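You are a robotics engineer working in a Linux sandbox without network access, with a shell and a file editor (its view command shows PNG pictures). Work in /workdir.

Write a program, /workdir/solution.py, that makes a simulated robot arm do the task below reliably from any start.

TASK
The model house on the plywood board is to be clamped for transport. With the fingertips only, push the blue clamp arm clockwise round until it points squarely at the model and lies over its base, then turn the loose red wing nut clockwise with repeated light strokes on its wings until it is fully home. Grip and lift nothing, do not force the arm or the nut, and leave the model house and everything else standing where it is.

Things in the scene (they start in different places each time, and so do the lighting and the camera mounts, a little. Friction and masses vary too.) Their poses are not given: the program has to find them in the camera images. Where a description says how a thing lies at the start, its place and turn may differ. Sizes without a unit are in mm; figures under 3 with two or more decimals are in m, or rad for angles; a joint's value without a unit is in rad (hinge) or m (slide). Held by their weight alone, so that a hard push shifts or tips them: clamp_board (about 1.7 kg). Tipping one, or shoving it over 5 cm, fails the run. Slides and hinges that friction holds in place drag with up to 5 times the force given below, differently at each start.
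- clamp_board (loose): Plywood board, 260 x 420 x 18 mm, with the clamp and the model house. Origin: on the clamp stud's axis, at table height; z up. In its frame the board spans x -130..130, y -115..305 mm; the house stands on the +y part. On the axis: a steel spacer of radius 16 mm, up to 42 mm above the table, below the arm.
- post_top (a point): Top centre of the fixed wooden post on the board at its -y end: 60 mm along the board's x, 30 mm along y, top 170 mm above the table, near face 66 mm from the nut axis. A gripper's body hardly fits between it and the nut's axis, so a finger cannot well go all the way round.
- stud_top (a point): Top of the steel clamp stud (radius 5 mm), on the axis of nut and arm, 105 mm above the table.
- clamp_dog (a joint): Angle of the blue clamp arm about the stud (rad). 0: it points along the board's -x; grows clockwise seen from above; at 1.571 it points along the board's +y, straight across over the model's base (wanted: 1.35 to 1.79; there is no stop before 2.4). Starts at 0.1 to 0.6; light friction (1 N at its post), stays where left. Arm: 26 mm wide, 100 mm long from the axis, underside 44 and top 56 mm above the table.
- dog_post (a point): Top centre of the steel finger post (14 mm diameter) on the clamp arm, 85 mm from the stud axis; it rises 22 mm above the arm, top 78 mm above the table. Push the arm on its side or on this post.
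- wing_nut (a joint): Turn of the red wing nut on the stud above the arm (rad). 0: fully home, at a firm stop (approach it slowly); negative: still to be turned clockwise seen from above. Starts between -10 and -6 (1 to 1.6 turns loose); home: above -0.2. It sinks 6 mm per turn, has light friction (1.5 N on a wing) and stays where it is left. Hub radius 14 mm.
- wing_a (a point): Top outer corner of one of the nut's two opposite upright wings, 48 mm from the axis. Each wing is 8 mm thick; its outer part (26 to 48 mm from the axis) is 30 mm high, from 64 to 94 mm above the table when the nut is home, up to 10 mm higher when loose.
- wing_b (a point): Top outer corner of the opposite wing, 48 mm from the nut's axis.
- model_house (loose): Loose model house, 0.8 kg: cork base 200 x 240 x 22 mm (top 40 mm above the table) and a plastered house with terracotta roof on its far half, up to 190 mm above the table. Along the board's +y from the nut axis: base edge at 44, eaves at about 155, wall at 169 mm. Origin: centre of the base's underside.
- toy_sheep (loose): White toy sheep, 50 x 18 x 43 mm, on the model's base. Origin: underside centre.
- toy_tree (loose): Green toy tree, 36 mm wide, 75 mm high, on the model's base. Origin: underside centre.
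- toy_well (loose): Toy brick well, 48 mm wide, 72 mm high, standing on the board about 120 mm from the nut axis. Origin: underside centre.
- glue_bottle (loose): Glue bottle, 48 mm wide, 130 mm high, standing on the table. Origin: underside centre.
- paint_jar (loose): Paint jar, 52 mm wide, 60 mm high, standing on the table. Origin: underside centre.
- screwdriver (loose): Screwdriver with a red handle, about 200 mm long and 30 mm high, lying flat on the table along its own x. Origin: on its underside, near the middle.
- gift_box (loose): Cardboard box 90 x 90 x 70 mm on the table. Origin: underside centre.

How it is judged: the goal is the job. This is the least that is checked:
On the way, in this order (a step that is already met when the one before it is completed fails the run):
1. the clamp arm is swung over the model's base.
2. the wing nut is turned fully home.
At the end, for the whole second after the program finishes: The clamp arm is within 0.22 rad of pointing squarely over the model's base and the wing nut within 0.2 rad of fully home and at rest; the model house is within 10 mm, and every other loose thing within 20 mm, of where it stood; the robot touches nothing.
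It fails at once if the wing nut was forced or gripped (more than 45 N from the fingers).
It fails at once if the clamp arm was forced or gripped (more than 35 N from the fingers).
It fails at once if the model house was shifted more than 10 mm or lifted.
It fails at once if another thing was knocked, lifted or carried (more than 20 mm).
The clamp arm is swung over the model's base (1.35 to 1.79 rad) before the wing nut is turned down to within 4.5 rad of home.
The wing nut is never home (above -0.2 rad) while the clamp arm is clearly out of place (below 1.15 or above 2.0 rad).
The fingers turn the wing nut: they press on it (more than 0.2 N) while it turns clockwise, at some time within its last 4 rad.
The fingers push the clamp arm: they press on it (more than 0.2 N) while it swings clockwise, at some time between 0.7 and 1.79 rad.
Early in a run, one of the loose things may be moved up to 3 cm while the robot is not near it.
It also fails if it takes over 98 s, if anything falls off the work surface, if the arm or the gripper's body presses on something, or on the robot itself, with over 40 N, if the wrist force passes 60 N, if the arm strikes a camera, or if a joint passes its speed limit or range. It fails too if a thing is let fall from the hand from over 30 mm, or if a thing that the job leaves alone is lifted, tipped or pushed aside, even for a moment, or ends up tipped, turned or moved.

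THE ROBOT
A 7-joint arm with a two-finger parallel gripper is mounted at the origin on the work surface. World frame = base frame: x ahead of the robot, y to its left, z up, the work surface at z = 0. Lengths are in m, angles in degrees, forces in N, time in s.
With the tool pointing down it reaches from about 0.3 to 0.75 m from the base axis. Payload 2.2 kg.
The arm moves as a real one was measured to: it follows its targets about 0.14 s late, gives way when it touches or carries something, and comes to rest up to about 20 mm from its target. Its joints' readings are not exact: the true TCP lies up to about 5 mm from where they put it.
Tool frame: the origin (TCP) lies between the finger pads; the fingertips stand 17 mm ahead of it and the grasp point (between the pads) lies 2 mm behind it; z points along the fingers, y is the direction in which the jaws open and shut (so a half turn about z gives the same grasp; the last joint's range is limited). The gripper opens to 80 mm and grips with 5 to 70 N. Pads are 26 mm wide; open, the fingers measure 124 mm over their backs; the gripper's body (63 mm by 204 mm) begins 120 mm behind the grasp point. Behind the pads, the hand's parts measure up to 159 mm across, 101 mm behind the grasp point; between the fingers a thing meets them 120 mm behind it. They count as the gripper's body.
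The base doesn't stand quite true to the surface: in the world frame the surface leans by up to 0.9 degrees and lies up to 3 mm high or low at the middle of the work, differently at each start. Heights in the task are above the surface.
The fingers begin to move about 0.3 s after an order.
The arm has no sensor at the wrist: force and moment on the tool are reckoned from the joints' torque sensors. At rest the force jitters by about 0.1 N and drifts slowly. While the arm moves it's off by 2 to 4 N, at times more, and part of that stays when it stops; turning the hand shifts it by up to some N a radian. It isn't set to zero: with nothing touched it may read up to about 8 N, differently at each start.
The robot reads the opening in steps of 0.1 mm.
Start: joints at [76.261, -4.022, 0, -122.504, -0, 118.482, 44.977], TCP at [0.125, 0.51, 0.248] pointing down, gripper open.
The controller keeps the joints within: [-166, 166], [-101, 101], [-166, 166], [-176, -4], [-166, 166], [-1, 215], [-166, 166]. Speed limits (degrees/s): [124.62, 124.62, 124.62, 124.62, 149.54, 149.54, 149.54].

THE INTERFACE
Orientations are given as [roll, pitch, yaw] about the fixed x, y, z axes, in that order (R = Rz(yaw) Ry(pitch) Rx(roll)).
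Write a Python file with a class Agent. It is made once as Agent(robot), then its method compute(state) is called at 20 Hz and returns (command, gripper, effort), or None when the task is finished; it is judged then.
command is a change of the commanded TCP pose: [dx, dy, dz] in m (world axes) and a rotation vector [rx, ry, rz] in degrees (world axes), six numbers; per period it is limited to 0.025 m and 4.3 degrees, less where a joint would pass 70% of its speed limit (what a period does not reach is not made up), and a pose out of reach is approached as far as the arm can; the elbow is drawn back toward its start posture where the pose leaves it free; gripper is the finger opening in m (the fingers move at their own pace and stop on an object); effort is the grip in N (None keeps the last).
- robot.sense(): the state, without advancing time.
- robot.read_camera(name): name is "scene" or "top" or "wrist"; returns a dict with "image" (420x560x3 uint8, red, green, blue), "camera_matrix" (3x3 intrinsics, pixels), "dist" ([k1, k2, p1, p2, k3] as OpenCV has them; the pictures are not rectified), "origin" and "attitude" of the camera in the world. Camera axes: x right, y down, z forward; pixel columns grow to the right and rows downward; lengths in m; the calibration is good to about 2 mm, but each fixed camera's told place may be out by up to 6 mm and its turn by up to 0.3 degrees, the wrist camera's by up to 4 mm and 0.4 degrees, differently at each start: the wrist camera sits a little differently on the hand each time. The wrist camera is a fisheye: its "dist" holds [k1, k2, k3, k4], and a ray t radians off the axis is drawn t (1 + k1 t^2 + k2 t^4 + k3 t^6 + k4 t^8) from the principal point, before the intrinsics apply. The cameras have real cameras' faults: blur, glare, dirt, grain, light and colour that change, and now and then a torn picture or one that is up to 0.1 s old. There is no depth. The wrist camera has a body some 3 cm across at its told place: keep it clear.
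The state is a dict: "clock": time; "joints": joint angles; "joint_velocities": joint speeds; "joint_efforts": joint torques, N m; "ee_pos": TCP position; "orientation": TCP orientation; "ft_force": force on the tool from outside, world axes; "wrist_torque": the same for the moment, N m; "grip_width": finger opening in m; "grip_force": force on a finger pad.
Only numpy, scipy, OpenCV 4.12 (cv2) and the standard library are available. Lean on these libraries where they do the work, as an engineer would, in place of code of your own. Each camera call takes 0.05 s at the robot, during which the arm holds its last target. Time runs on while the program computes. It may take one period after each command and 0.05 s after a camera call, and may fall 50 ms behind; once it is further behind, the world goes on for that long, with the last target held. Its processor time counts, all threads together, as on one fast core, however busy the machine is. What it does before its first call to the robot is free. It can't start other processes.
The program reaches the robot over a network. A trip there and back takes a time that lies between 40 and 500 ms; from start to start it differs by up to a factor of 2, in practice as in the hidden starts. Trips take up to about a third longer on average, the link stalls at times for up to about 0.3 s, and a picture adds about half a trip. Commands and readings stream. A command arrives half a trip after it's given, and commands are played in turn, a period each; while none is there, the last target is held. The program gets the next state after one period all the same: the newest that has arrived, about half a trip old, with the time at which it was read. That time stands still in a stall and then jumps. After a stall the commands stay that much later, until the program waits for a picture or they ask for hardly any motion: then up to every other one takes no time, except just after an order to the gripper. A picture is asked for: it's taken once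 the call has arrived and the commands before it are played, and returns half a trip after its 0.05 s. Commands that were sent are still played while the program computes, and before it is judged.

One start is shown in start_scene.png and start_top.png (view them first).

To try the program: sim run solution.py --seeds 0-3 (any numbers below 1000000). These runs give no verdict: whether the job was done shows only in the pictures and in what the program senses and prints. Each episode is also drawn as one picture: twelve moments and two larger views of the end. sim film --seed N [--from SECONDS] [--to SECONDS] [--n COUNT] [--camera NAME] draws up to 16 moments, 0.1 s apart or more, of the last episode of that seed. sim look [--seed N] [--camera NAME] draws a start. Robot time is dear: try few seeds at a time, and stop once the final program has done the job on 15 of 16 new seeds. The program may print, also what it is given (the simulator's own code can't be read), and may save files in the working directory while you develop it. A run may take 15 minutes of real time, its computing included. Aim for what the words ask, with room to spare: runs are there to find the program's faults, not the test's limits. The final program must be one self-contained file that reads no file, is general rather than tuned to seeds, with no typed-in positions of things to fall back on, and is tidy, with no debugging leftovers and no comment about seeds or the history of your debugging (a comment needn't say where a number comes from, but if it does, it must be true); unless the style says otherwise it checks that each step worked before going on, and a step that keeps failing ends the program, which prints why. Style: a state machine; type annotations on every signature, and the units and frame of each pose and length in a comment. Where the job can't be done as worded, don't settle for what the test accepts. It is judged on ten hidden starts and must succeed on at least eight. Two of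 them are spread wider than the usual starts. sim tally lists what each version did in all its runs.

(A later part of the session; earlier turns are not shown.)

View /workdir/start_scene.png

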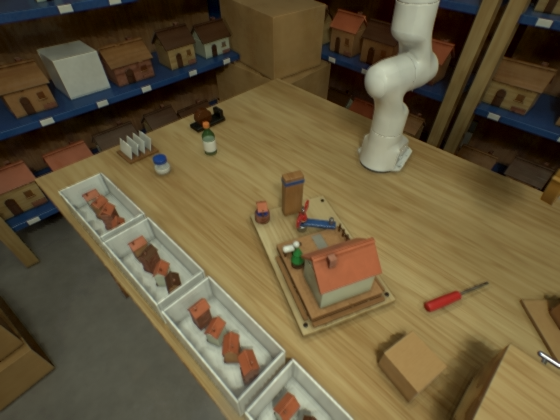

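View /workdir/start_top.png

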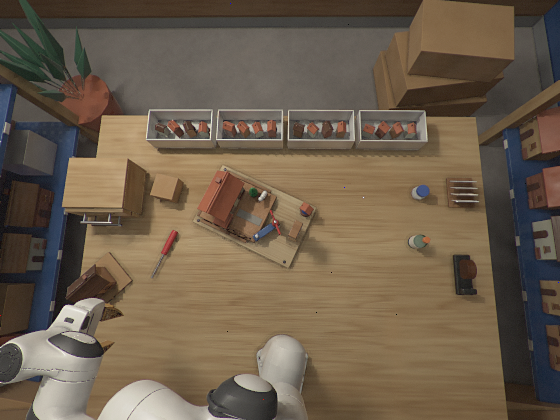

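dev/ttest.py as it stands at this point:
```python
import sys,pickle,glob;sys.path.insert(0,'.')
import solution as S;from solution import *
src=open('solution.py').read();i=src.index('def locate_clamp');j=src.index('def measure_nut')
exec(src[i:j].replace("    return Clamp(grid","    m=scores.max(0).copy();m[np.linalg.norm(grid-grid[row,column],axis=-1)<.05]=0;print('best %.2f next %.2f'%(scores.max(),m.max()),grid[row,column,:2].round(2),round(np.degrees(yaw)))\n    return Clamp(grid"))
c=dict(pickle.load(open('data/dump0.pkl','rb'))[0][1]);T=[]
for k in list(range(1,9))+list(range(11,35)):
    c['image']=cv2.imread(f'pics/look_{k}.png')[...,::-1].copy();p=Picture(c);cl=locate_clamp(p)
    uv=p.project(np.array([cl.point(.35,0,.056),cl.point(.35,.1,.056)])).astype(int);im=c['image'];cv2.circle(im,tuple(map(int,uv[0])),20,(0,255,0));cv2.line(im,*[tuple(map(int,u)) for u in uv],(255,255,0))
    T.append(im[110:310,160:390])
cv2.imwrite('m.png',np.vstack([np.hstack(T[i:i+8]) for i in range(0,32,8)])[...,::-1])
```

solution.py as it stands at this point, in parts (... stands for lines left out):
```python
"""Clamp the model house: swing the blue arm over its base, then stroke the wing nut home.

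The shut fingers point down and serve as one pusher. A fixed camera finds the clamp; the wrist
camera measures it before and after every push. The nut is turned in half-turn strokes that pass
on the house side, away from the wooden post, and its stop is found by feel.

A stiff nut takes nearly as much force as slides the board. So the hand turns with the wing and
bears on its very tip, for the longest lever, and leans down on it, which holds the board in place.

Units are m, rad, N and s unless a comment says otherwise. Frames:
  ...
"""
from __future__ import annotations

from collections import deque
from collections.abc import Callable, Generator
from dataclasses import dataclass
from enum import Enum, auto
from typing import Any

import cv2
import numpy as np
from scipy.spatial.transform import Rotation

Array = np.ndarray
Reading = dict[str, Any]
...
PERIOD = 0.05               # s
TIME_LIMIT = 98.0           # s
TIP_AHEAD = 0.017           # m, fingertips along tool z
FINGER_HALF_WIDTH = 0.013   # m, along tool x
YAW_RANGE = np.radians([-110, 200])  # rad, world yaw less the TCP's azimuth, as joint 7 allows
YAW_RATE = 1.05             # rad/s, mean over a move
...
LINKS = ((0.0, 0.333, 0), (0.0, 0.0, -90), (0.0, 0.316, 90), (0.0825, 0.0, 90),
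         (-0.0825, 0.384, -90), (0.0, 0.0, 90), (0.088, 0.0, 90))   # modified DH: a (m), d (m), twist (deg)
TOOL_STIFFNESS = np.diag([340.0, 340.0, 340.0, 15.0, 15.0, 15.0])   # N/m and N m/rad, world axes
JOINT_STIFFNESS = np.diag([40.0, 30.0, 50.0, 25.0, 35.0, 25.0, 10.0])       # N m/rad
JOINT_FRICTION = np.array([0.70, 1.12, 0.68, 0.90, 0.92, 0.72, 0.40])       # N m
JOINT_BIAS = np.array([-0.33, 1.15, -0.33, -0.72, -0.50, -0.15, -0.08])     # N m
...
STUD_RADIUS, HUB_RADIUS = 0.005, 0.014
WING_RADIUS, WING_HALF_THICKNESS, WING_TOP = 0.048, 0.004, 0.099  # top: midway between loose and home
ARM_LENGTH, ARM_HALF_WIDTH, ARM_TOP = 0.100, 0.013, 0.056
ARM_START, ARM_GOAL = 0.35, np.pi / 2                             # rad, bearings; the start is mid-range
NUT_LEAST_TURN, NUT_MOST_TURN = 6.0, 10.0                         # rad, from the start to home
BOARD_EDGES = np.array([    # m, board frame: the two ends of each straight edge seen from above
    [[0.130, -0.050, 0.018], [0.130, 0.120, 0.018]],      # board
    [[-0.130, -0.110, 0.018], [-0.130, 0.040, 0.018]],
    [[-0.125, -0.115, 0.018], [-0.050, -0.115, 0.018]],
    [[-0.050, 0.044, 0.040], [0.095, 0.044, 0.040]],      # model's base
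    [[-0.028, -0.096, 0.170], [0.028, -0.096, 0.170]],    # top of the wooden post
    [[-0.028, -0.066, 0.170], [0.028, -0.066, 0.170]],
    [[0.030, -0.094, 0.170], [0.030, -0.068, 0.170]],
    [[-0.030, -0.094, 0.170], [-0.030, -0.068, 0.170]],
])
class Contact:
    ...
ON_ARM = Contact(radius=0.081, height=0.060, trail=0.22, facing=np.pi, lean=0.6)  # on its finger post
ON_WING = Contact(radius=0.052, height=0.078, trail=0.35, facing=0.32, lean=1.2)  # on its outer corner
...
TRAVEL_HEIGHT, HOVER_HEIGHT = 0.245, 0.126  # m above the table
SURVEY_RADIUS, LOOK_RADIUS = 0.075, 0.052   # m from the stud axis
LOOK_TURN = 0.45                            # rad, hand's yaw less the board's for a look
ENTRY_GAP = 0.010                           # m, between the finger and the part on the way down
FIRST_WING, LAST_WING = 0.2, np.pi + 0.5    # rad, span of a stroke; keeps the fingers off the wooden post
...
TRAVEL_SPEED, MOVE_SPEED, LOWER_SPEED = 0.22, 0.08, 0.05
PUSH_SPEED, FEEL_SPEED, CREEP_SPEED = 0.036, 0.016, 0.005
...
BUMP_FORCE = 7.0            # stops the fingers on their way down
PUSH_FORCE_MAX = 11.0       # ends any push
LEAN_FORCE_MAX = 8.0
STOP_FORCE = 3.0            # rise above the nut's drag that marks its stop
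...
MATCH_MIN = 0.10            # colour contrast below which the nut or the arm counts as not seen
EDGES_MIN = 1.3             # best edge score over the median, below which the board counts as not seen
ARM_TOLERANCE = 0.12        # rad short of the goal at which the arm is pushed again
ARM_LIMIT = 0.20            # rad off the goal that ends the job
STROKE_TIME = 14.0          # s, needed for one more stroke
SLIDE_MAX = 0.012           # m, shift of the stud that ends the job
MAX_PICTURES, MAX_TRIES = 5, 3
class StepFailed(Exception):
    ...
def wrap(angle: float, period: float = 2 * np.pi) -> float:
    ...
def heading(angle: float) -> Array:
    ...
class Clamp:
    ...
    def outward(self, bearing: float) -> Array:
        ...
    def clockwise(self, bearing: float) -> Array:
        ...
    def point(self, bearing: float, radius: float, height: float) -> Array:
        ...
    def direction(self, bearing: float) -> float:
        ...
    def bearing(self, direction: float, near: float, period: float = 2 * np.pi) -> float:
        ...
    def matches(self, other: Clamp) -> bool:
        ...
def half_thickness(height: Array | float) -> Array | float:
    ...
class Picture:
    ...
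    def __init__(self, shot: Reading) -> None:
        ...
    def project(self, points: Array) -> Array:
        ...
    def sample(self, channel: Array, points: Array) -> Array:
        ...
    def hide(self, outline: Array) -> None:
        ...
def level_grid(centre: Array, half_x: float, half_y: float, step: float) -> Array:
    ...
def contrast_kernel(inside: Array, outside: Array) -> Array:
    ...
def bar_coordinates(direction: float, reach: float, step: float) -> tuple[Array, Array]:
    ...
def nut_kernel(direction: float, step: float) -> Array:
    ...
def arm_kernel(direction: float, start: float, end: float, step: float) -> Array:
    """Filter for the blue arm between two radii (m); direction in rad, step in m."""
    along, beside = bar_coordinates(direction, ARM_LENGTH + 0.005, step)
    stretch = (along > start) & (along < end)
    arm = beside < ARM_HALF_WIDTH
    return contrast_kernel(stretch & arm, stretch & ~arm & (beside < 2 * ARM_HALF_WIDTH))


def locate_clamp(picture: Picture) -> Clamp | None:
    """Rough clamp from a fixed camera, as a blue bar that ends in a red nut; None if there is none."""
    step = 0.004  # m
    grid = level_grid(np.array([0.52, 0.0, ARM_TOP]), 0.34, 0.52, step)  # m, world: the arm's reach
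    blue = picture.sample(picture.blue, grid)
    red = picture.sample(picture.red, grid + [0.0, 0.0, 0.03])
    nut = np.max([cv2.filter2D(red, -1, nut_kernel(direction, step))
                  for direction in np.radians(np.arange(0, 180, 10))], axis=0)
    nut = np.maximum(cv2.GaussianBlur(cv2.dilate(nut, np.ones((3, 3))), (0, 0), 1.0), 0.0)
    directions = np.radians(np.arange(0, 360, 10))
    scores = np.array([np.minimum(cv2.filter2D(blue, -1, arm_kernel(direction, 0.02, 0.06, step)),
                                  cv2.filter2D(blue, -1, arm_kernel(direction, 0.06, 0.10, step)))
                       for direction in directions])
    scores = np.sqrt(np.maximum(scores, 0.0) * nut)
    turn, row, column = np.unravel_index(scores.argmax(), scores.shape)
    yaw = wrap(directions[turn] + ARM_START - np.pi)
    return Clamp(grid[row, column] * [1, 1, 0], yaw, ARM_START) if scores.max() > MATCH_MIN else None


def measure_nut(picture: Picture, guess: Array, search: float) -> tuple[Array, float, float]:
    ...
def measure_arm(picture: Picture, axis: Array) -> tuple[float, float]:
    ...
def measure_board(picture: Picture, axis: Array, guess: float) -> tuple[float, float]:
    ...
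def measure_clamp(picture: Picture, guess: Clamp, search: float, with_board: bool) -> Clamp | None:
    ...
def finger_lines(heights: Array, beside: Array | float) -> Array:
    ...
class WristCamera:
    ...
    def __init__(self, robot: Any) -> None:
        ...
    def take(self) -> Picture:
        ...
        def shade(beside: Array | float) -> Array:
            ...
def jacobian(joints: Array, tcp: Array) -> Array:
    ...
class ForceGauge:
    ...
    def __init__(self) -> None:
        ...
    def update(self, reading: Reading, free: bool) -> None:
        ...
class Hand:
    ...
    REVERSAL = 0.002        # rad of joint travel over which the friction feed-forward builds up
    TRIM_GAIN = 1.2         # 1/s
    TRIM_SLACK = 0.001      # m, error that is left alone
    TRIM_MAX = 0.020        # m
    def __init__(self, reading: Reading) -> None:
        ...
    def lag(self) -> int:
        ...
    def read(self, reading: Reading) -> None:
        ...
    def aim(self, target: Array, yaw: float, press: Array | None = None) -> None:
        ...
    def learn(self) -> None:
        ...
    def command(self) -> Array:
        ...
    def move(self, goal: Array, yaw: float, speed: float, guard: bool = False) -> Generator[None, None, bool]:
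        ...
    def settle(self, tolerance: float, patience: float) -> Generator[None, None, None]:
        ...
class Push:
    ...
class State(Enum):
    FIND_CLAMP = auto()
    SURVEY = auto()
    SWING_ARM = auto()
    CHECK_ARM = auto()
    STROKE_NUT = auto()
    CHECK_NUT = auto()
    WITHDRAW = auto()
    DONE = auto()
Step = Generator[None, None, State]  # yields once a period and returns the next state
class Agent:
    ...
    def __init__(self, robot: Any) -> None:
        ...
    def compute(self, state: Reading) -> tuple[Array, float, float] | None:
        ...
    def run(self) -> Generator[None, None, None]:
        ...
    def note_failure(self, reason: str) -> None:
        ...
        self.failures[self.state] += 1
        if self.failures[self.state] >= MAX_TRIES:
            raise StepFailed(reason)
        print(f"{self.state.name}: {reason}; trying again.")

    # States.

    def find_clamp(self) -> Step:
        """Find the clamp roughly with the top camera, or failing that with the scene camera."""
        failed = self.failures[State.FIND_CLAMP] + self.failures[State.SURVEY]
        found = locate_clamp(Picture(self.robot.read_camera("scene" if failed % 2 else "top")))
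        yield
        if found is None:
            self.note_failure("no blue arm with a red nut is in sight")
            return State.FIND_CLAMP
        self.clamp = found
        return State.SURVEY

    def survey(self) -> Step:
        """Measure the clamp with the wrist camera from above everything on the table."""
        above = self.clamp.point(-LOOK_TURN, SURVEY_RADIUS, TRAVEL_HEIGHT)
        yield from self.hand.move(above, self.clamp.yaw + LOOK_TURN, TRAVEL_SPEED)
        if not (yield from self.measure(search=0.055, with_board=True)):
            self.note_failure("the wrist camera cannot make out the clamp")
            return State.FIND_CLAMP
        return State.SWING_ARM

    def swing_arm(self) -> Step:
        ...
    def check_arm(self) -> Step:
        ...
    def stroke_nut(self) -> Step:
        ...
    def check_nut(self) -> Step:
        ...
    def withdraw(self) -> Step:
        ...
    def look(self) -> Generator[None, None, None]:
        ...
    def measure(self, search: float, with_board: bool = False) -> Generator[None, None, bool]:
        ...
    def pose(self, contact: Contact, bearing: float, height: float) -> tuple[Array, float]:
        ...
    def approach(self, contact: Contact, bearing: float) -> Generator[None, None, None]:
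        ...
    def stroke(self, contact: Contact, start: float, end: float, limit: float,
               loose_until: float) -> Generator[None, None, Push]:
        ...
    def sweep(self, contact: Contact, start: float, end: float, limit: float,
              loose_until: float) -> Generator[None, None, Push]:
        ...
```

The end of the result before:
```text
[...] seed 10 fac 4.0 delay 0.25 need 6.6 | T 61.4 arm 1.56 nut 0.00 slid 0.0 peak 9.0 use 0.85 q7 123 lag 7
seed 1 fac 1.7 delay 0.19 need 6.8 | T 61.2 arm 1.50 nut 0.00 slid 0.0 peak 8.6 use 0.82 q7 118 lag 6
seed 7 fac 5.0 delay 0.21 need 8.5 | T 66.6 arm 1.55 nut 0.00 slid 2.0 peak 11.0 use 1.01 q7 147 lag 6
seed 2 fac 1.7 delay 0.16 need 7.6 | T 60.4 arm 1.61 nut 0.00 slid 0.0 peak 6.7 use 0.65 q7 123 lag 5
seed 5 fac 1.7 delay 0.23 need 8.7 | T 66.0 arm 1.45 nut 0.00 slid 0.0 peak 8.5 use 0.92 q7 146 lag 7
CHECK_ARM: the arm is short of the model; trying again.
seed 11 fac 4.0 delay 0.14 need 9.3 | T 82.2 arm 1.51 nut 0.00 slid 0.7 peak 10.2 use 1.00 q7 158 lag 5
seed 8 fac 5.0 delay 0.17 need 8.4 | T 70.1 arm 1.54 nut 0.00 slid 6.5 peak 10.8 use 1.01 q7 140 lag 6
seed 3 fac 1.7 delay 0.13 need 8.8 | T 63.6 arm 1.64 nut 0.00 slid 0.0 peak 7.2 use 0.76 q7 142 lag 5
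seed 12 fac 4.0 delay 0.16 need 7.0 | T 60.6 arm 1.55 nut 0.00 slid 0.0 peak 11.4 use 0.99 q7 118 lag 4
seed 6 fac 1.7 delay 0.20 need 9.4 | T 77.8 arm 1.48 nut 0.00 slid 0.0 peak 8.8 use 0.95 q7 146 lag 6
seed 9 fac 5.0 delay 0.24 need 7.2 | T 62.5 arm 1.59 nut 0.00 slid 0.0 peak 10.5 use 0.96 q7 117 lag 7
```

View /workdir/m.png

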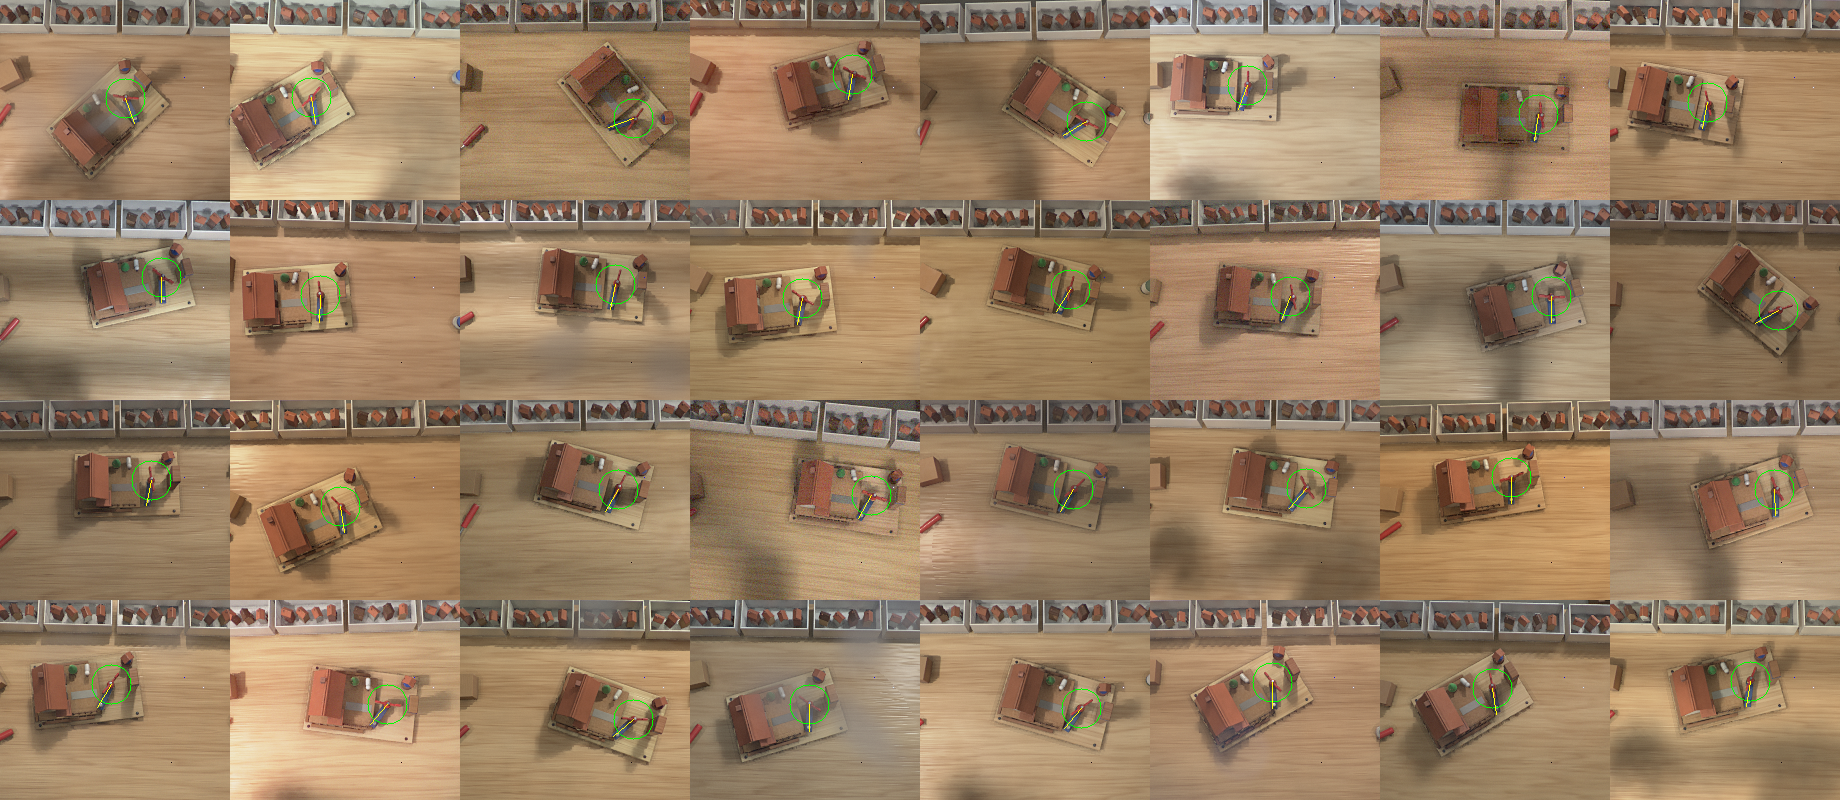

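```bash
cd /workdir; python3 - <<'E'
s=open('solution.py').read()
def rep(a,b,new):
    global s
    i=s.index(a);j=s.index(b,i) if b else len(s);s=s[:i]+new+s[j:]
def sub(a,b):
    global s
    assert a in s,a
    s=s.replace(a,b)
rep("def locate_clamp","    step =",'''def locate_clamp(picture: Picture) -> tuple[Clamp, float]:
    """Rough clamp from a fixed camera, as a blue bar that ends in a red nut, and the match's score."""
''')
sub("ARM_START) if scores.max() > MATCH_MIN else None","ARM_START), float(scores.max())")
rep("    def find_clamp","    def survey",'''    def find_clamp(self) -> Step:
        """Find the clamp roughly, with whichever fixed camera sees it better."""
        sightings = [locate_clamp(Picture(self.robot.read_camera(name))) for name in ("top", "scene")]
        self.clamp, score = max(sightings, key=itemgetter(1))
        yield
        if score < MATCH_MIN:
            self.note_failure("no blue arm with a red nut is in sight")
            return State.FIND_CLAMP
        return State.SURVEY

''')
sub("from typing import Any","from operator import itemgetter\nfrom typing import Any")
sub("A fixed camera finds the clamp; the wrist\ncamera","The fixed cameras find the clamp; the wrist\ncamera")
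open('solution.py','w').write(s)
E
for s in 39 42 0 4 27 36 20 31 21 29 33 41; do sim look --seed $s --camera scene; done | tail -1
sed -i "s/pickle.load(open('data\/dump0.pkl','rb'))\[0\]\[1\]/pickle.load(open('data\/dump0.pkl','rb'))[1][1]/; s/list(range(1,9))+list(range(11,35))/range(35,47)/; s/cl=locate_clamp(p)/cl=locate_clamp(p)[0]/; s/T\[i:i+8\]) for i in range(0,32,8)/T[i:i+6]) for i in range(0,12,6)/; s/110:310,160:390/130:350,190:430/" dev/ttest.py; python3 dev/ttest.py; cat solution.py
```

View /workdir/m.png

```text
picture: /workdir/pics/look_46.png
best 0.31 next 0.28 [ 0.49 -0.01] 20
best 0.35 next 0.22 [0.58 0.04] 30
best 0.38 next 0.22 [ 0.52 -0.04] 40
best 0.22 next 0.21 [ 0.48 -0.16] -50
best 0.37 next 0.23 [ 0.49 -0.16] -40
best 0.47 next 0.21 [0.61 0.01] 0
best 0.31 next 0.30 [0.48 0.42] -20
best 0.27 next 0.18 [ 0.58 -0.24] -10
best 0.18 next 0.13 [0.49 0.07] 20
best 0.27 next 0.17 [0.52 0.04] 30
best 0.36 next 0.20 [ 0.54 -0.11] -20
best 0.44 next 0.27 [ 0.58 -0.01] 20
"""Clamp the model house: swing the blue arm over its base, then stroke the wing nut home.

The shut fingers point down and serve as one pusher. The fixed cameras find the clamp; the wrist
camera measures it before and after every push. The nut is turned in half-turn strokes that pass
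on the house side, away from the wooden post, and its stop is found by feel.

A stiff nut takes nearly as much force as slides the board. So the hand turns with the wing and
bears on its very tip, for the longest lever, and leans down on it, which holds the board in place.

Units are m, rad, N and s unless a comment says otherwise. Frames:
  world  the robot's base frame, z up, the table at z = 0.
  board  origin on the stud axis at table height, +y toward the house, z up.
  tool   origin at the TCP, z along the fingers, x toward the wrist camera.
A "bearing" is an angle about the stud, clockwise from the board's -x as seen from above.
"""
from __future__ import annotations

from collections import deque
from collections.abc import Callable, Generator
from dataclasses import dataclass
from enum import Enum, auto
from operator import itemgetter
from typing import Any

import cv2
import numpy as np
from scipy.spatial.transform import Rotation

Array = np.ndarray
Reading = dict[str, Any]

# Robot.
PERIOD = 0.05               # s
TIME_LIMIT = 98.0           # s
TIP_AHEAD = 0.017           # m, fingertips along tool z
FINGER_HALF_WIDTH = 0.013   # m, along tool x
YAW_RANGE = np.radians([-110, 200])  # rad, world yaw less the TCP's azimuth, as joint 7 allows
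YAW_RATE = 1.05             # rad/s, mean over a move

# Arm model, fitted to the arm's own readings in free motion.
LINKS = ((0.0, 0.333, 0), (0.0, 0.0, -90), (0.0, 0.316, 90), (0.0825, 0.0, 90),
         (-0.0825, 0.384, -90), (0.0, 0.0, 90), (0.088, 0.0, 90))   # modified DH: a (m), d (m), twist (deg)
TOOL_STIFFNESS = np.diag([340.0, 340.0, 340.0, 15.0, 15.0, 15.0])   # N/m and N m/rad, world axes
JOINT_STIFFNESS = np.diag([40.0, 30.0, 50.0, 25.0, 35.0, 25.0, 10.0])       # N m/rad
JOINT_FRICTION = np.array([0.70, 1.12, 0.68, 0.90, 0.92, 0.72, 0.40])       # N m
JOINT_BIAS = np.array([-0.33, 1.15, -0.33, -0.72, -0.50, -0.15, -0.08])     # N m

# Clamp: radii from the stud axis and heights above the table, m.
STUD_RADIUS, HUB_RADIUS = 0.005, 0.014
WING_RADIUS, WING_HALF_THICKNESS, WING_TOP = 0.048, 0.004, 0.099  # top: midway between loose and home
ARM_LENGTH, ARM_HALF_WIDTH, ARM_TOP = 0.100, 0.013, 0.056
ARM_START, ARM_GOAL = 0.35, np.pi / 2                             # rad, bearings; the start is mid-range
NUT_LEAST_TURN, NUT_MOST_TURN = 6.0, 10.0                         # rad, from the start to home
BOARD_EDGES = np.array([    # m, board frame: the two ends of each straight edge seen from above
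    [[0.130, -0.050, 0.018], [0.130, 0.120, 0.018]],      # board
    [[-0.130, -0.110, 0.018], [-0.130, 0.040, 0.018]],
    [[-0.125, -0.115, 0.018], [-0.050, -0.115, 0.018]],
    [[-0.050, 0.044, 0.040], [0.095, 0.044, 0.040]],      # model's base
    [[-0.028, -0.096, 0.170], [0.028, -0.096, 0.170]],    # top of the wooden post
    [[-0.028, -0.066, 0.170], [0.028, -0.066, 0.170]],
    [[0.030, -0.094, 0.170], [0.030, -0.068, 0.170]],
    [[-0.030, -0.094, 0.170], [-0.030, -0.068, 0.170]],
])


@dataclass(frozen=True)
class Contact:
    """How the sloping back of a finger is held against a part that turns about the stud."""
    radius: float           # m, of the fingertips from the stud axis
    height: float           # m, of the fingertips above the table
    trail: float            # rad, bearing of the part less that of the fingertips
    facing: float           # rad, bearing along which tool x points less that of the part
    lean: float             # downward force per N of pushing force


ON_ARM = Contact(radius=0.081, height=0.060, trail=0.22, facing=np.pi, lean=0.6)  # on its finger post
ON_WING = Contact(radius=0.052, height=0.078, trail=0.35, facing=0.32, lean=1.2)  # on its outer corner

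# Fingertip paths.
TRAVEL_HEIGHT, HOVER_HEIGHT = 0.245, 0.126  # m above the table
SURVEY_RADIUS, LOOK_RADIUS = 0.075, 0.052   # m from the stud axis
LOOK_TURN = 0.45                            # rad, hand's yaw less the board's for a look
ENTRY_GAP = 0.010                           # m, between the finger and the part on the way down
FIRST_WING, LAST_WING = 0.2, np.pi + 0.5    # rad, span of a stroke; keeps the fingers off the wooden post

# Speeds, m/s.
TRAVEL_SPEED, MOVE_SPEED, LOWER_SPEED = 0.22, 0.08, 0.05
PUSH_SPEED, FEEL_SPEED, CREEP_SPEED = 0.036, 0.016, 0.005

# Forces, N.
BUMP_FORCE = 7.0            # stops the fingers on their way down
PUSH_FORCE_MAX = 11.0       # ends any push
LEAN_FORCE_MAX = 8.0
STOP_FORCE = 3.0            # rise above the nut's drag that marks its stop

# Checks.
MATCH_MIN = 0.10            # colour contrast below which the nut or the arm counts as not seen
EDGES_MIN = 1.3             # best edge score over the median, below which the board counts as not seen
ARM_TOLERANCE = 0.12        # rad short of the goal at which the arm is pushed again
ARM_LIMIT = 0.20            # rad off the goal that ends the job
STROKE_TIME = 14.0          # s, needed for one more stroke
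SLIDE_MAX = 0.012           # m, shift of the stud that ends the job
MAX_PICTURES, MAX_TRIES = 5, 3


class StepFailed(Exception):
    """A step keeps failing; the message says why."""


# ---------------------------------------------------------------------------------------- geometry

def wrap(angle: float, period: float = 2 * np.pi) -> float:
    """The angle, rad, brought within half a period of zero."""
    return (angle + period / 2) % period - period / 2


def heading(angle: float) -> Array:
    """Level unit vector, world frame, at an angle (rad) anticlockwise from world x."""
    return np.array([np.cos(angle), np.sin(angle), 0.0])


@dataclass
class Clamp:
    """What is known of the clamp."""
    axis: Array             # m, world: the stud axis at table height
    yaw: float              # rad, the board's x axis, anticlockwise from world x
    arm: float              # rad, bearing of the blue arm
    wing: float = 0.0       # rad, bearing of the wing that is to be pushed next

    def outward(self, bearing: float) -> Array:
        """Unit vector, world frame, from the axis along a bearing."""
        return heading(self.direction(bearing))

    def clockwise(self, bearing: float) -> Array:
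        """Unit vector, world frame, along the clockwise tangent at a bearing."""
        return self.outward(bearing + np.pi / 2)

    def point(self, bearing: float, radius: float, height: float) -> Array:
        """Point in m, world frame, at a bearing (rad), radius and height (m)."""
        return self.axis + radius * self.outward(bearing) + [0.0, 0.0, height]

    def direction(self, bearing: float) -> float:
        """World direction of a bearing, rad, anticlockwise from world x and not wrapped."""
        return self.yaw + np.pi - bearing

    def bearing(self, direction: float, near: float, period: float = 2 * np.pi) -> float:
        """Bearing of a world direction (rad), within half a period of the bearing `near`."""
        return near + wrap(self.yaw + np.pi - direction - near, period)

    def matches(self, other: Clamp) -> bool:
        """Whether two measurements agree."""
        turns = (self.yaw - other.yaw, self.arm - other.arm, wrap(self.wing - other.wing, np.pi))
        return bool(np.linalg.norm(self.axis - other.axis) < 0.003 and np.abs(turns).max() < 0.08)


def half_thickness(height: Array | float) -> Array | float:
    """Half thickness in m, along tool y, of the shut fingers at a height (m) above their tips."""
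    return 0.0015 + 0.56 * height - 2.1 * height ** 2


# ------------------------------------------------------------------------------------------ vision

class Picture:
    """A camera picture that can be sampled at world points."""

    def __init__(self, shot: Reading) -> None:
        self.origin = np.array(shot["origin"], float)  # m, world
        self.axes = Rotation.from_euler("xyz", shot["attitude"], degrees=True).as_matrix()
        self.matrix = np.array(shot["camera_matrix"], float)
        self.dist = np.array(shot["dist"], float)
        smooth = cv2.GaussianBlur(np.asarray(shot["image"], np.float32), (0, 0), 0.8)
        self.colour = np.log(smooth + 10.0)  # differences of logs hardly depend on the lighting
        self.red = self.colour[..., 0] - self.colour[..., 1]
        self.blue = self.colour[..., 2] - self.colour[..., 0]

    def project(self, points: Array) -> Array:
        """Pixels (..., 2) of points (..., 3) in m, world frame."""
        local = ((points - self.origin) @ self.axes).reshape(-1, 1, 3)
        model = cv2.fisheye if len(self.dist) == 4 else cv2
        pixels = model.projectPoints(local, np.zeros(3), np.zeros(3), self.matrix, self.dist)[0]
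        return pixels.reshape(*points.shape[:-1], 2).astype(np.float32)

    def sample(self, channel: Array, points: Array) -> Array:
        """A channel's values at points (..., n, 3) in m, world frame."""
        pixels = self.project(points).reshape(-1, points.shape[-2], 2)
        values = cv2.remap(channel, pixels, None, cv2.INTER_LINEAR, borderMode=cv2.BORDER_REPLICATE)
        return values.reshape(points.shape[:-1] + channel.shape[2:])

    def hide(self, outline: Array) -> None:
        """Blank the red and blue channels inside an outline (n, 3) in m, world frame."""
        polygon = np.round(self.project(outline)).astype(np.int32)
        for channel in (self.red, self.blue):
            cv2.fillPoly(channel, [polygon], float(np.median(channel[::8, ::8])))


def level_grid(centre: Array, half_x: float, half_y: float, step: float) -> Array:
    """Level grid of points (rows, columns, 3) about a centre; all in m, world frame."""
    x, y = (np.arange(-round(half / step), round(half / step) + 1) * step for half in (half_x, half_y))
    return centre + np.stack(np.broadcast_arrays(x[None, :], y[:, None], 0.0), axis=-1)


def contrast_kernel(inside: Array, outside: Array) -> Array:
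    """Filter giving the mean over one mask less the mean over another."""
    return (inside / inside.sum() - outside / outside.sum()).astype(np.float32)


def bar_coordinates(direction: float, reach: float, step: float) -> tuple[Array, Array]:
    """For a square kernel: m along a bar that points in a world direction (rad), and m beside it."""
    grid = level_grid(np.zeros(3), reach, reach, step)
    return grid @ heading(direction), np.abs(grid @ heading(direction + np.pi / 2))


def nut_kernel(direction: float, step: float) -> Array:
    """Filter for the red wings and hub round the grey stud; direction in rad, step in m."""
    along, beside = bar_coordinates(direction, WING_RADIUS + 0.010, step)
    along, radius = np.abs(along), np.hypot(along, beside)
    nut = ((along < WING_RADIUS) & (beside < WING_HALF_THICKNESS)) | (radius < HUB_RADIUS - 0.003)
    stud = radius < STUD_RADIUS
    around = (beside < 0.012) & (radius > HUB_RADIUS + 0.004) & ~nut
    return 0.8 * contrast_kernel(nut & ~stud, around) + 0.2 * contrast_kernel(nut & ~stud, stud)


def arm_kernel(direction: float, start: float, end: float, step: float) -> Array:
    """Filter for the blue arm between two radii (m); direction in rad, step in m."""
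    along, beside = bar_coordinates(direction, ARM_LENGTH + 0.005, step)
    stretch = (along > start) & (along < end)
    arm = beside < ARM_HALF_WIDTH
    return contrast_kernel(stretch & arm, stretch & ~arm & (beside < 2 * ARM_HALF_WIDTH))


def locate_clamp(picture: Picture) -> tuple[Clamp, float]:
    """Rough clamp from a fixed camera, as a blue bar that ends in a red nut, and the match's score."""
    step = 0.004  # m
    grid = level_grid(np.array([0.52, 0.0, ARM_TOP]), 0.34, 0.52, step)  # m, world: the arm's reach
    blue = picture.sample(picture.blue, grid)
    red = picture.sample(picture.red, grid + [0.0, 0.0, 0.03])
    nut = np.max([cv2.filter2D(red, -1, nut_kernel(direction, step))
                  for direction in np.radians(np.arange(0, 180, 10))], axis=0)
    nut = np.maximum(cv2.GaussianBlur(cv2.dilate(nut, np.ones((3, 3))), (0, 0), 1.0), 0.0)
    directions = np.radians(np.arange(0, 360, 10))
    scores = np.array([np.minimum(cv2.filter2D(blue, -1, arm_kernel(direction, 0.02, 0.06, step)),
                                  cv2.filter2D(blue, -1, arm_kernel(direction, 0.06, 0.10, step)))
                       for direction in directions])
    scores = np.sqrt(np.maximum(scores, 0.0) * nut)
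    turn, row, column = np.unravel_index(scores.argmax(), scores.shape)
    yaw = wrap(directions[turn] + ARM_START - np.pi)
    return Clamp(grid[row, column] * [1, 1, 0], yaw, ARM_START), float(scores.max())


def measure_nut(picture: Picture, guess: Array, search: float) -> tuple[Array, float, float]:
    """Stud axis (m, world) within `search` m of a guess, the wings' world direction (rad), score."""
    step = 0.001  # m
    half = search + WING_RADIUS + 0.010
    red = picture.sample(picture.red, level_grid(guess + [0.0, 0.0, WING_TOP], half, half, step))
    directions = np.radians(np.arange(0, 180, 2))
    scores = np.array([cv2.matchTemplate(red, nut_kernel(direction, step), cv2.TM_CCORR)
                       for direction in directions])
    turn, row, column = np.unravel_index(scores.argmax(), scores.shape)
    axis = level_grid(guess, search, search, step)[row, column]
    return axis, float(directions[turn]), float(scores.max())


def measure_arm(picture: Picture, axis: Array) -> tuple[float, float]:
    """World direction (rad) of the blue arm about the stud axis (m, world), and the match's score."""
    directions = np.radians(np.arange(360))
    along = np.arange(0.025, 0.076, 0.003)
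    beside = np.arange(-0.023, 0.024, 0.002)
    flat = np.exp(1j * directions)[:, None, None] * (along[:, None] + 1j * beside)
    points = axis + np.stack(np.broadcast_arrays(flat.real, flat.imag, ARM_TOP), axis=-1)
    blue = picture.sample(picture.blue, points)
    profile = np.maximum(blue, np.median(blue)).mean(axis=1)  # the floor discounts the red wings
    arm = np.abs(beside) < ARM_HALF_WIDTH
    scores = profile @ contrast_kernel(arm, ~arm)
    return float(directions[scores.argmax()]), float(scores.max())


def measure_board(picture: Picture, axis: Array, guess: float) -> tuple[float, float]:
    """Board yaw (rad, world) near a guess, from straight edges about the axis (m, world), and score."""
    start, span = BOARD_EDGES[:, 0], BOARD_EDGES[:, 1] - BOARD_EDGES[:, 0]
< truncated lines 293-448 >
...r in free motion."""
        lag = min(self.lag, len(self.past) - 2)
        error, travel = self.past[lag] - self.tip, self.past[lag - 1] - self.past[lag + 1]
        if np.linalg.norm(travel) > 0.006:
            self.lags.append(int(np.linalg.norm(np.array(self.past) - self.tip, axis=1).argmin()))
        if np.linalg.norm(travel) > 0.0002:         # the error along the path is mostly delay
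            error -= travel * (error @ travel) / (travel @ travel)
        error = np.clip(error - np.clip(error, -self.TRIM_SLACK, self.TRIM_SLACK), -0.005, 0.005)
        self.trim = np.clip(self.trim + self.TRIM_GAIN * PERIOD * error, -self.TRIM_MAX, self.TRIM_MAX)

    def command(self) -> Array:
        """Change of the commanded pose since the last call: m and degrees, world axes."""
        wanted = (np.r_[self.target + self.trim, 0.0, 0.0, self.yaw] + self.compliance @ self.press
                  + self.yielding @ (JOINT_FRICTION * self.sliding - JOINT_BIAS))
        change = wanted - self.sent
        change /= max(1.0, np.linalg.norm(change[:3]) / 0.024, np.linalg.norm(change[3:]) / np.radians(4.2))
        before, after = (Rotation.from_rotvec([pose[3], pose[4], 0.0]) * Rotation.from_rotvec([0.0, 0.0, pose[5]])
                         for pose in (self.sent, self.sent + change))
        self.sent = self.sent + change
        return np.r_[change[:3], (after * before.inv()).as_rotvec(degrees=True)]

    def move(self, goal: Array, yaw: float, speed: float, guard: bool = False) -> Generator[None, None, bool]:
        """Go straight to a goal (m and rad, world) at a mean speed (m/s); False if a guarded move bumps."""
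        start, start_yaw = self.target, self.yaw
        duration = max(np.linalg.norm(goal - start) / speed, abs(yaw - start_yaw) / YAW_RATE, 0.4)
        phase = np.linspace(0, 1, round(duration / PERIOD) + 2)[1:-1]
        pace = np.minimum(np.minimum(phase, 1 - phase), 0.25)  # trapezoid
        for share in np.cumsum(pace) / pace.sum():
            if guard and np.linalg.norm(self.gauge.force) > BUMP_FORCE:
                return False
            self.aim(start + share * (goal - start), start_yaw + share * (yaw - start_yaw))
            yield
        return True

    def settle(self, tolerance: float, patience: float) -> Generator[None, None, None]:
        """Hold until the tips are within `tolerance` m of the reference, for at most `patience` s."""
        for tick in range(round(patience / PERIOD)):
            if tick >= 4 and np.linalg.norm(self.tip - self.target) < tolerance:
                return
            self.aim(self.target, self.yaw)
            yield


@dataclass
class Push:
    """Outcome of a push round the stud."""
    bearing: float          # rad, where the part should now be
    blocked: bool           # it ended at the force limit
    drags: list[float]      # N, resistance felt while the part moved


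# ----------------------------------------------------------------------------------- state machine

class State(Enum):
    FIND_CLAMP = auto()
    SURVEY = auto()
    SWING_ARM = auto()
    CHECK_ARM = auto()
    STROKE_NUT = auto()
    CHECK_NUT = auto()
    WITHDRAW = auto()
    DONE = auto()


Step = Generator[None, None, State]  # yields once a period and returns the next state


class Agent:
    """Runs one state at a time; each state steers the hand and names its successor."""

    def __init__(self, robot: Any) -> None:
        self.robot = robot
        self.camera = WristCamera(robot)
        self.hand = Hand(robot.sense())
        self.clamp: Clamp
        self.first_axis: Array | None = None  # m, world: the stud axis before the first push
        self.slide = 0.0                    # m, how far the stud has shifted since
        self.push: Push                     # the latest stroke on the nut
        self.turned = 0.0                   # rad, the nut's turn so far
        self.drags: list[float] = []        # N, the nut's resistance while surely loose
        self.failures = dict.fromkeys(State, 0)
        self.state = State.FIND_CLAMP
        self.machine = self.run()

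    def compute(self, state: Reading) -> tuple[Array, float, float] | None:
        """One control period: pose change (m and degrees, world), finger opening (m), grip (N)."""
        self.hand.read(state)
        try:
            next(self.machine)
        except StopIteration:
            return None
        return self.hand.command(), 0.0, 20.0

    def run(self) -> Generator[None, None, None]:
        """Step through the states; a failure is printed and the hand withdrawn."""
        steps: dict[State, Callable[[], Step]] = {
            State.FIND_CLAMP: self.find_clamp, State.SURVEY: self.survey,
            State.SWING_ARM: self.swing_arm, State.CHECK_ARM: self.check_arm,
            State.STROKE_NUT: self.stroke_nut, State.CHECK_NUT: self.check_nut,
            State.WITHDRAW: self.withdraw}
        while self.state is not State.DONE:
            try:
                self.state = yield from steps[self.state]()
            except StepFailed as reason:
                print(f"Gave up in {self.state.name}: {reason}.")
                self.state = State.WITHDRAW

    def note_failure(self, reason: str) -> None:
        """Count a failure of the present state; too many end the program."""
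        self.failures[self.state] += 1
        if self.failures[self.state] >= MAX_TRIES:
            raise StepFailed(reason)
        print(f"{self.state.name}: {reason}; trying again.")

    # States.

    def find_clamp(self) -> Step:
        """Find the clamp roughly, with whichever fixed camera sees it better."""
        sightings = [locate_clamp(Picture(self.robot.read_camera(name))) for name in ("top", "scene")]
        self.clamp, score = max(sightings, key=itemgetter(1))
        yield
        if score < MATCH_MIN:
            self.note_failure("no blue arm with a red nut is in sight")
            return State.FIND_CLAMP
        return State.SURVEY

    def survey(self) -> Step:
        """Measure the clamp with the wrist camera from above everything on the table."""
        above = self.clamp.point(-LOOK_TURN, SURVEY_RADIUS, TRAVEL_HEIGHT)
        yield from self.hand.move(above, self.clamp.yaw + LOOK_TURN, TRAVEL_SPEED)
        if not (yield from self.measure(search=0.055, with_board=True)):
            self.note_failure("the wrist camera cannot make out the clamp")
            return State.FIND_CLAMP
        return State.SWING_ARM

    def swing_arm(self) -> Step:
        """Lower the tips behind the arm and push its finger post round."""
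        if self.first_axis is None:
            yield from self.approach(ON_ARM, self.clamp.arm)
            if not (yield from self.measure(search=0.035)):
                self.note_failure("the clamp is not where it was seen")
                return State.SURVEY
            self.first_axis = self.clamp.axis
        yield from self.stroke(ON_ARM, self.clamp.arm, ARM_GOAL, PUSH_FORCE_MAX, np.inf)
        return State.CHECK_ARM

    def check_arm(self) -> Step:
        """See that the arm points at the model."""
        yield from self.look()
        print(f"Arm at {self.clamp.arm:.2f} rad.")
        if self.clamp.arm > ARM_GOAL + ARM_LIMIT:
            raise StepFailed("the arm has gone past the model")
        if self.clamp.arm < ARM_GOAL - ARM_TOLERANCE:
            self.note_failure("the arm is short of the model")
            return State.SWING_ARM
        return State.STROKE_NUT

    def stroke_nut(self) -> Step:
        """Lower the tips behind a wing and push it round, slowly wherever the stop may come."""
        wing = self.clamp.wing
        loose_until = wing + NUT_LEAST_TURN - 0.3 - self.turned  # rad, bearing
        limit = PUSH_FORCE_MAX
        if self.drags and loose_until < LAST_WING:
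            limit = min(limit, float(np.median(self.drags)) + STOP_FORCE)
        self.push = yield from self.stroke(ON_WING, wing, LAST_WING, limit, loose_until)
        return State.CHECK_NUT

    def check_nut(self) -> Step:
        """See how far the nut turned. It is home when a stroke meets the stop and turns it no more."""
        push, before = self.push, self.clamp.wing
        yield from self.look()
        expected = max(push.bearing, before)  # rad, tells which wing is which
        gained = expected + wrap(self.clamp.wing - expected, np.pi) - before
        self.turned += gained
        self.drags += push.drags
        print(f"Nut turned {gained:.2f} rad, {self.turned:.2f} in all{', stop felt' if push.blocked else ''}.")
        if abs(self.clamp.arm - ARM_GOAL) > ARM_LIMIT:
            raise StepFailed("the arm has left its place")
        if self.turned > NUT_MOST_TURN + 1.0:
            raise StepFailed("the nut has no stop")
        if gained < 0.1:
            stopped_at_wing = push.blocked and abs(push.bearing - before) < 0.3
            if stopped_at_wing and self.turned > NUT_LEAST_TURN - 0.3:
                print(f"The nut is home with its wings at {self.clamp.wing:.2f} rad; the arm is at "
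                      f"{self.clamp.arm:.2f} rad and the stud has shifted {1000 * self.slide:.0f} mm.")
                return State.WITHDRAW
            self.note_failure("the stroke did not turn the nut")
        if self.hand.clock > TIME_LIMIT - STROKE_TIME:
            raise StepFailed("no time is left for another stroke")
        return State.STROKE_NUT

    def withdraw(self) -> Step:
        """Raise the hand clear of the clamp."""
        goal = np.r_[self.hand.target[:2], max(self.hand.target[2], HOVER_HEIGHT + 0.03)]
        yield from self.hand.move(goal, self.hand.yaw, MOVE_SPEED)
        yield from self.hand.settle(0.010, patience=0.6)
        return State.DONE

    # Actions shared by the states.

    def look(self) -> Generator[None, None, None]:
        """Hover where the wrist camera sees the whole clamp, measure it and see that the board stayed."""
        above = self.clamp.point(-0.1, LOOK_RADIUS, HOVER_HEIGHT)
        yield from self.hand.move(above, self.clamp.yaw + LOOK_TURN, MOVE_SPEED)
        if not (yield from self.measure(search=0.020)):
            raise StepFailed("the wrist camera has lost sight of the clamp")
        self.slide = float(np.linalg.norm(self.clamp.axis - self.first_axis))
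        if self.slide > SLIDE_MAX:
            raise StepFailed("the board has slid")

    def measure(self, search: float, with_board: bool = False) -> Generator[None, None, bool]:
        """Update the clamp, sought within `search` m, once two wrist pictures agree; False if none do."""
        seen: list[Clamp] = []
        for _ in range(MAX_PICTURES):
            yield from self.hand.settle(0.010, patience=0.4)
            found = measure_clamp(self.camera.take(), self.clamp, search, with_board)
            if found is None:
                continue
            if any(found.matches(earlier) for earlier in seen):
                self.clamp = found
                return True
            seen.append(found)
        return False

    def pose(self, contact: Contact, bearing: float, height: float) -> tuple[Array, float]:
        """Fingertips (m, world) at a height (m), and yaw (rad, world), to touch a part at a bearing (rad)."""
        return (self.clamp.point(bearing - contact.trail, contact.radius, height),
                self.clamp.direction(bearing + contact.facing))

    def approach(self, contact: Contact, bearing: float) -> Generator[None, None, None]:
        """Hover just behind a part that is at a bearing (rad)."""
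        yield from self.hand.move(*self.pose(contact, bearing - ENTRY_GAP / contact.radius, HOVER_HEIGHT), MOVE_SPEED)

    def stroke(self, contact: Contact, start: float, end: float, limit: float,
               loose_until: float) -> Generator[None, None, Push]:
        """Go down behind a part, push it from one bearing to another (rad) and rise again."""
        hand, entry = self.hand, start - ENTRY_GAP / contact.radius
        push = Push(entry, False, [])
        yield from self.approach(contact, start)
        if (yield from hand.move(*self.pose(contact, entry, contact.height), LOWER_SPEED, guard=True)):
            yield from hand.settle(0.004, patience=0.6)
            push = yield from self.sweep(contact, entry, end, limit, loose_until)
        back = -0.005 * self.clamp.clockwise(push.bearing)  # m, world
        yield from hand.move(np.r_[(hand.target + back)[:2], HOVER_HEIGHT], hand.yaw, MOVE_SPEED)
        return push

    def sweep(self, contact: Contact, start: float, end: float, limit: float,
              loose_until: float) -> Generator[None, None, Push]:
        """Push clockwise between two bearings (rad) with at most `limit` N, slowly past `loose_until`.

        The arm gives way under load, so a drive angle runs steadily ahead, and the reference trails
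        it by the give that is measured.
        """
        hand, clamp, radius = self.hand, self.clamp, contact.radius
        drive = deque([start] * (hand.lag + 1), maxlen=hand.lag + 1)  # rad, bearings, oldest first
        give = lean = 0.0                                             # rad and N
        height = contact.height                                       # m, sinks with the nut
        bearing = reached = start
        drags: list[float] = []
        while bearing < end:
            offset = hand.tip - clamp.axis
            reached = clamp.bearing(np.arctan2(offset[1], offset[0]), reached) + contact.trail
            load = float(-hand.gauge.force @ clamp.clockwise(reached))
            if load > limit or give * radius > 0.035:
                hand.aim(*self.pose(contact, reached, height), press=np.zeros(3))
                return Push(reached, True, drags)
            if not hand.stale:
                give += 0.2 * (drive[0] - reached - give)
                height += 0.1 * (np.clip(hand.tip[2], contact.height - 0.005, height) - height)
                lean += 0.2 * (np.clip(contact.lean * load, 0.0, LEAN_FORCE_MAX) - lean)
                if start + 0.5 < reached < loose_until:
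                    drags.append(load)
            speed = PUSH_SPEED if bearing < loose_until else FEEL_SPEED
            speed = min(speed, CREEP_SPEED + 3.0 * (end - bearing) * radius)
            if load > limit - STOP_FORCE / 2:
                speed = CREEP_SPEED
            drive.append(drive[-1] + (speed * PERIOD / radius if hand.stale < 2 else 0.0))
            bearing = max(bearing, drive[-1] - give)
            ahead, down = clamp.clockwise(bearing), np.array([0.0, 0.0, -lean])
            spring = ahead @ hand.compliance[:3]                      # m along the path per N
            thrust = ((drive[-1] - bearing) * radius - spring @ down) / (spring @ ahead)  # N
            hand.aim(*self.pose(contact, bearing, height), press=thrust * ahead + down)
            yield
        for _ in range(3):  # the arm catches up
            yield
        return Push(end, False, drags)
```

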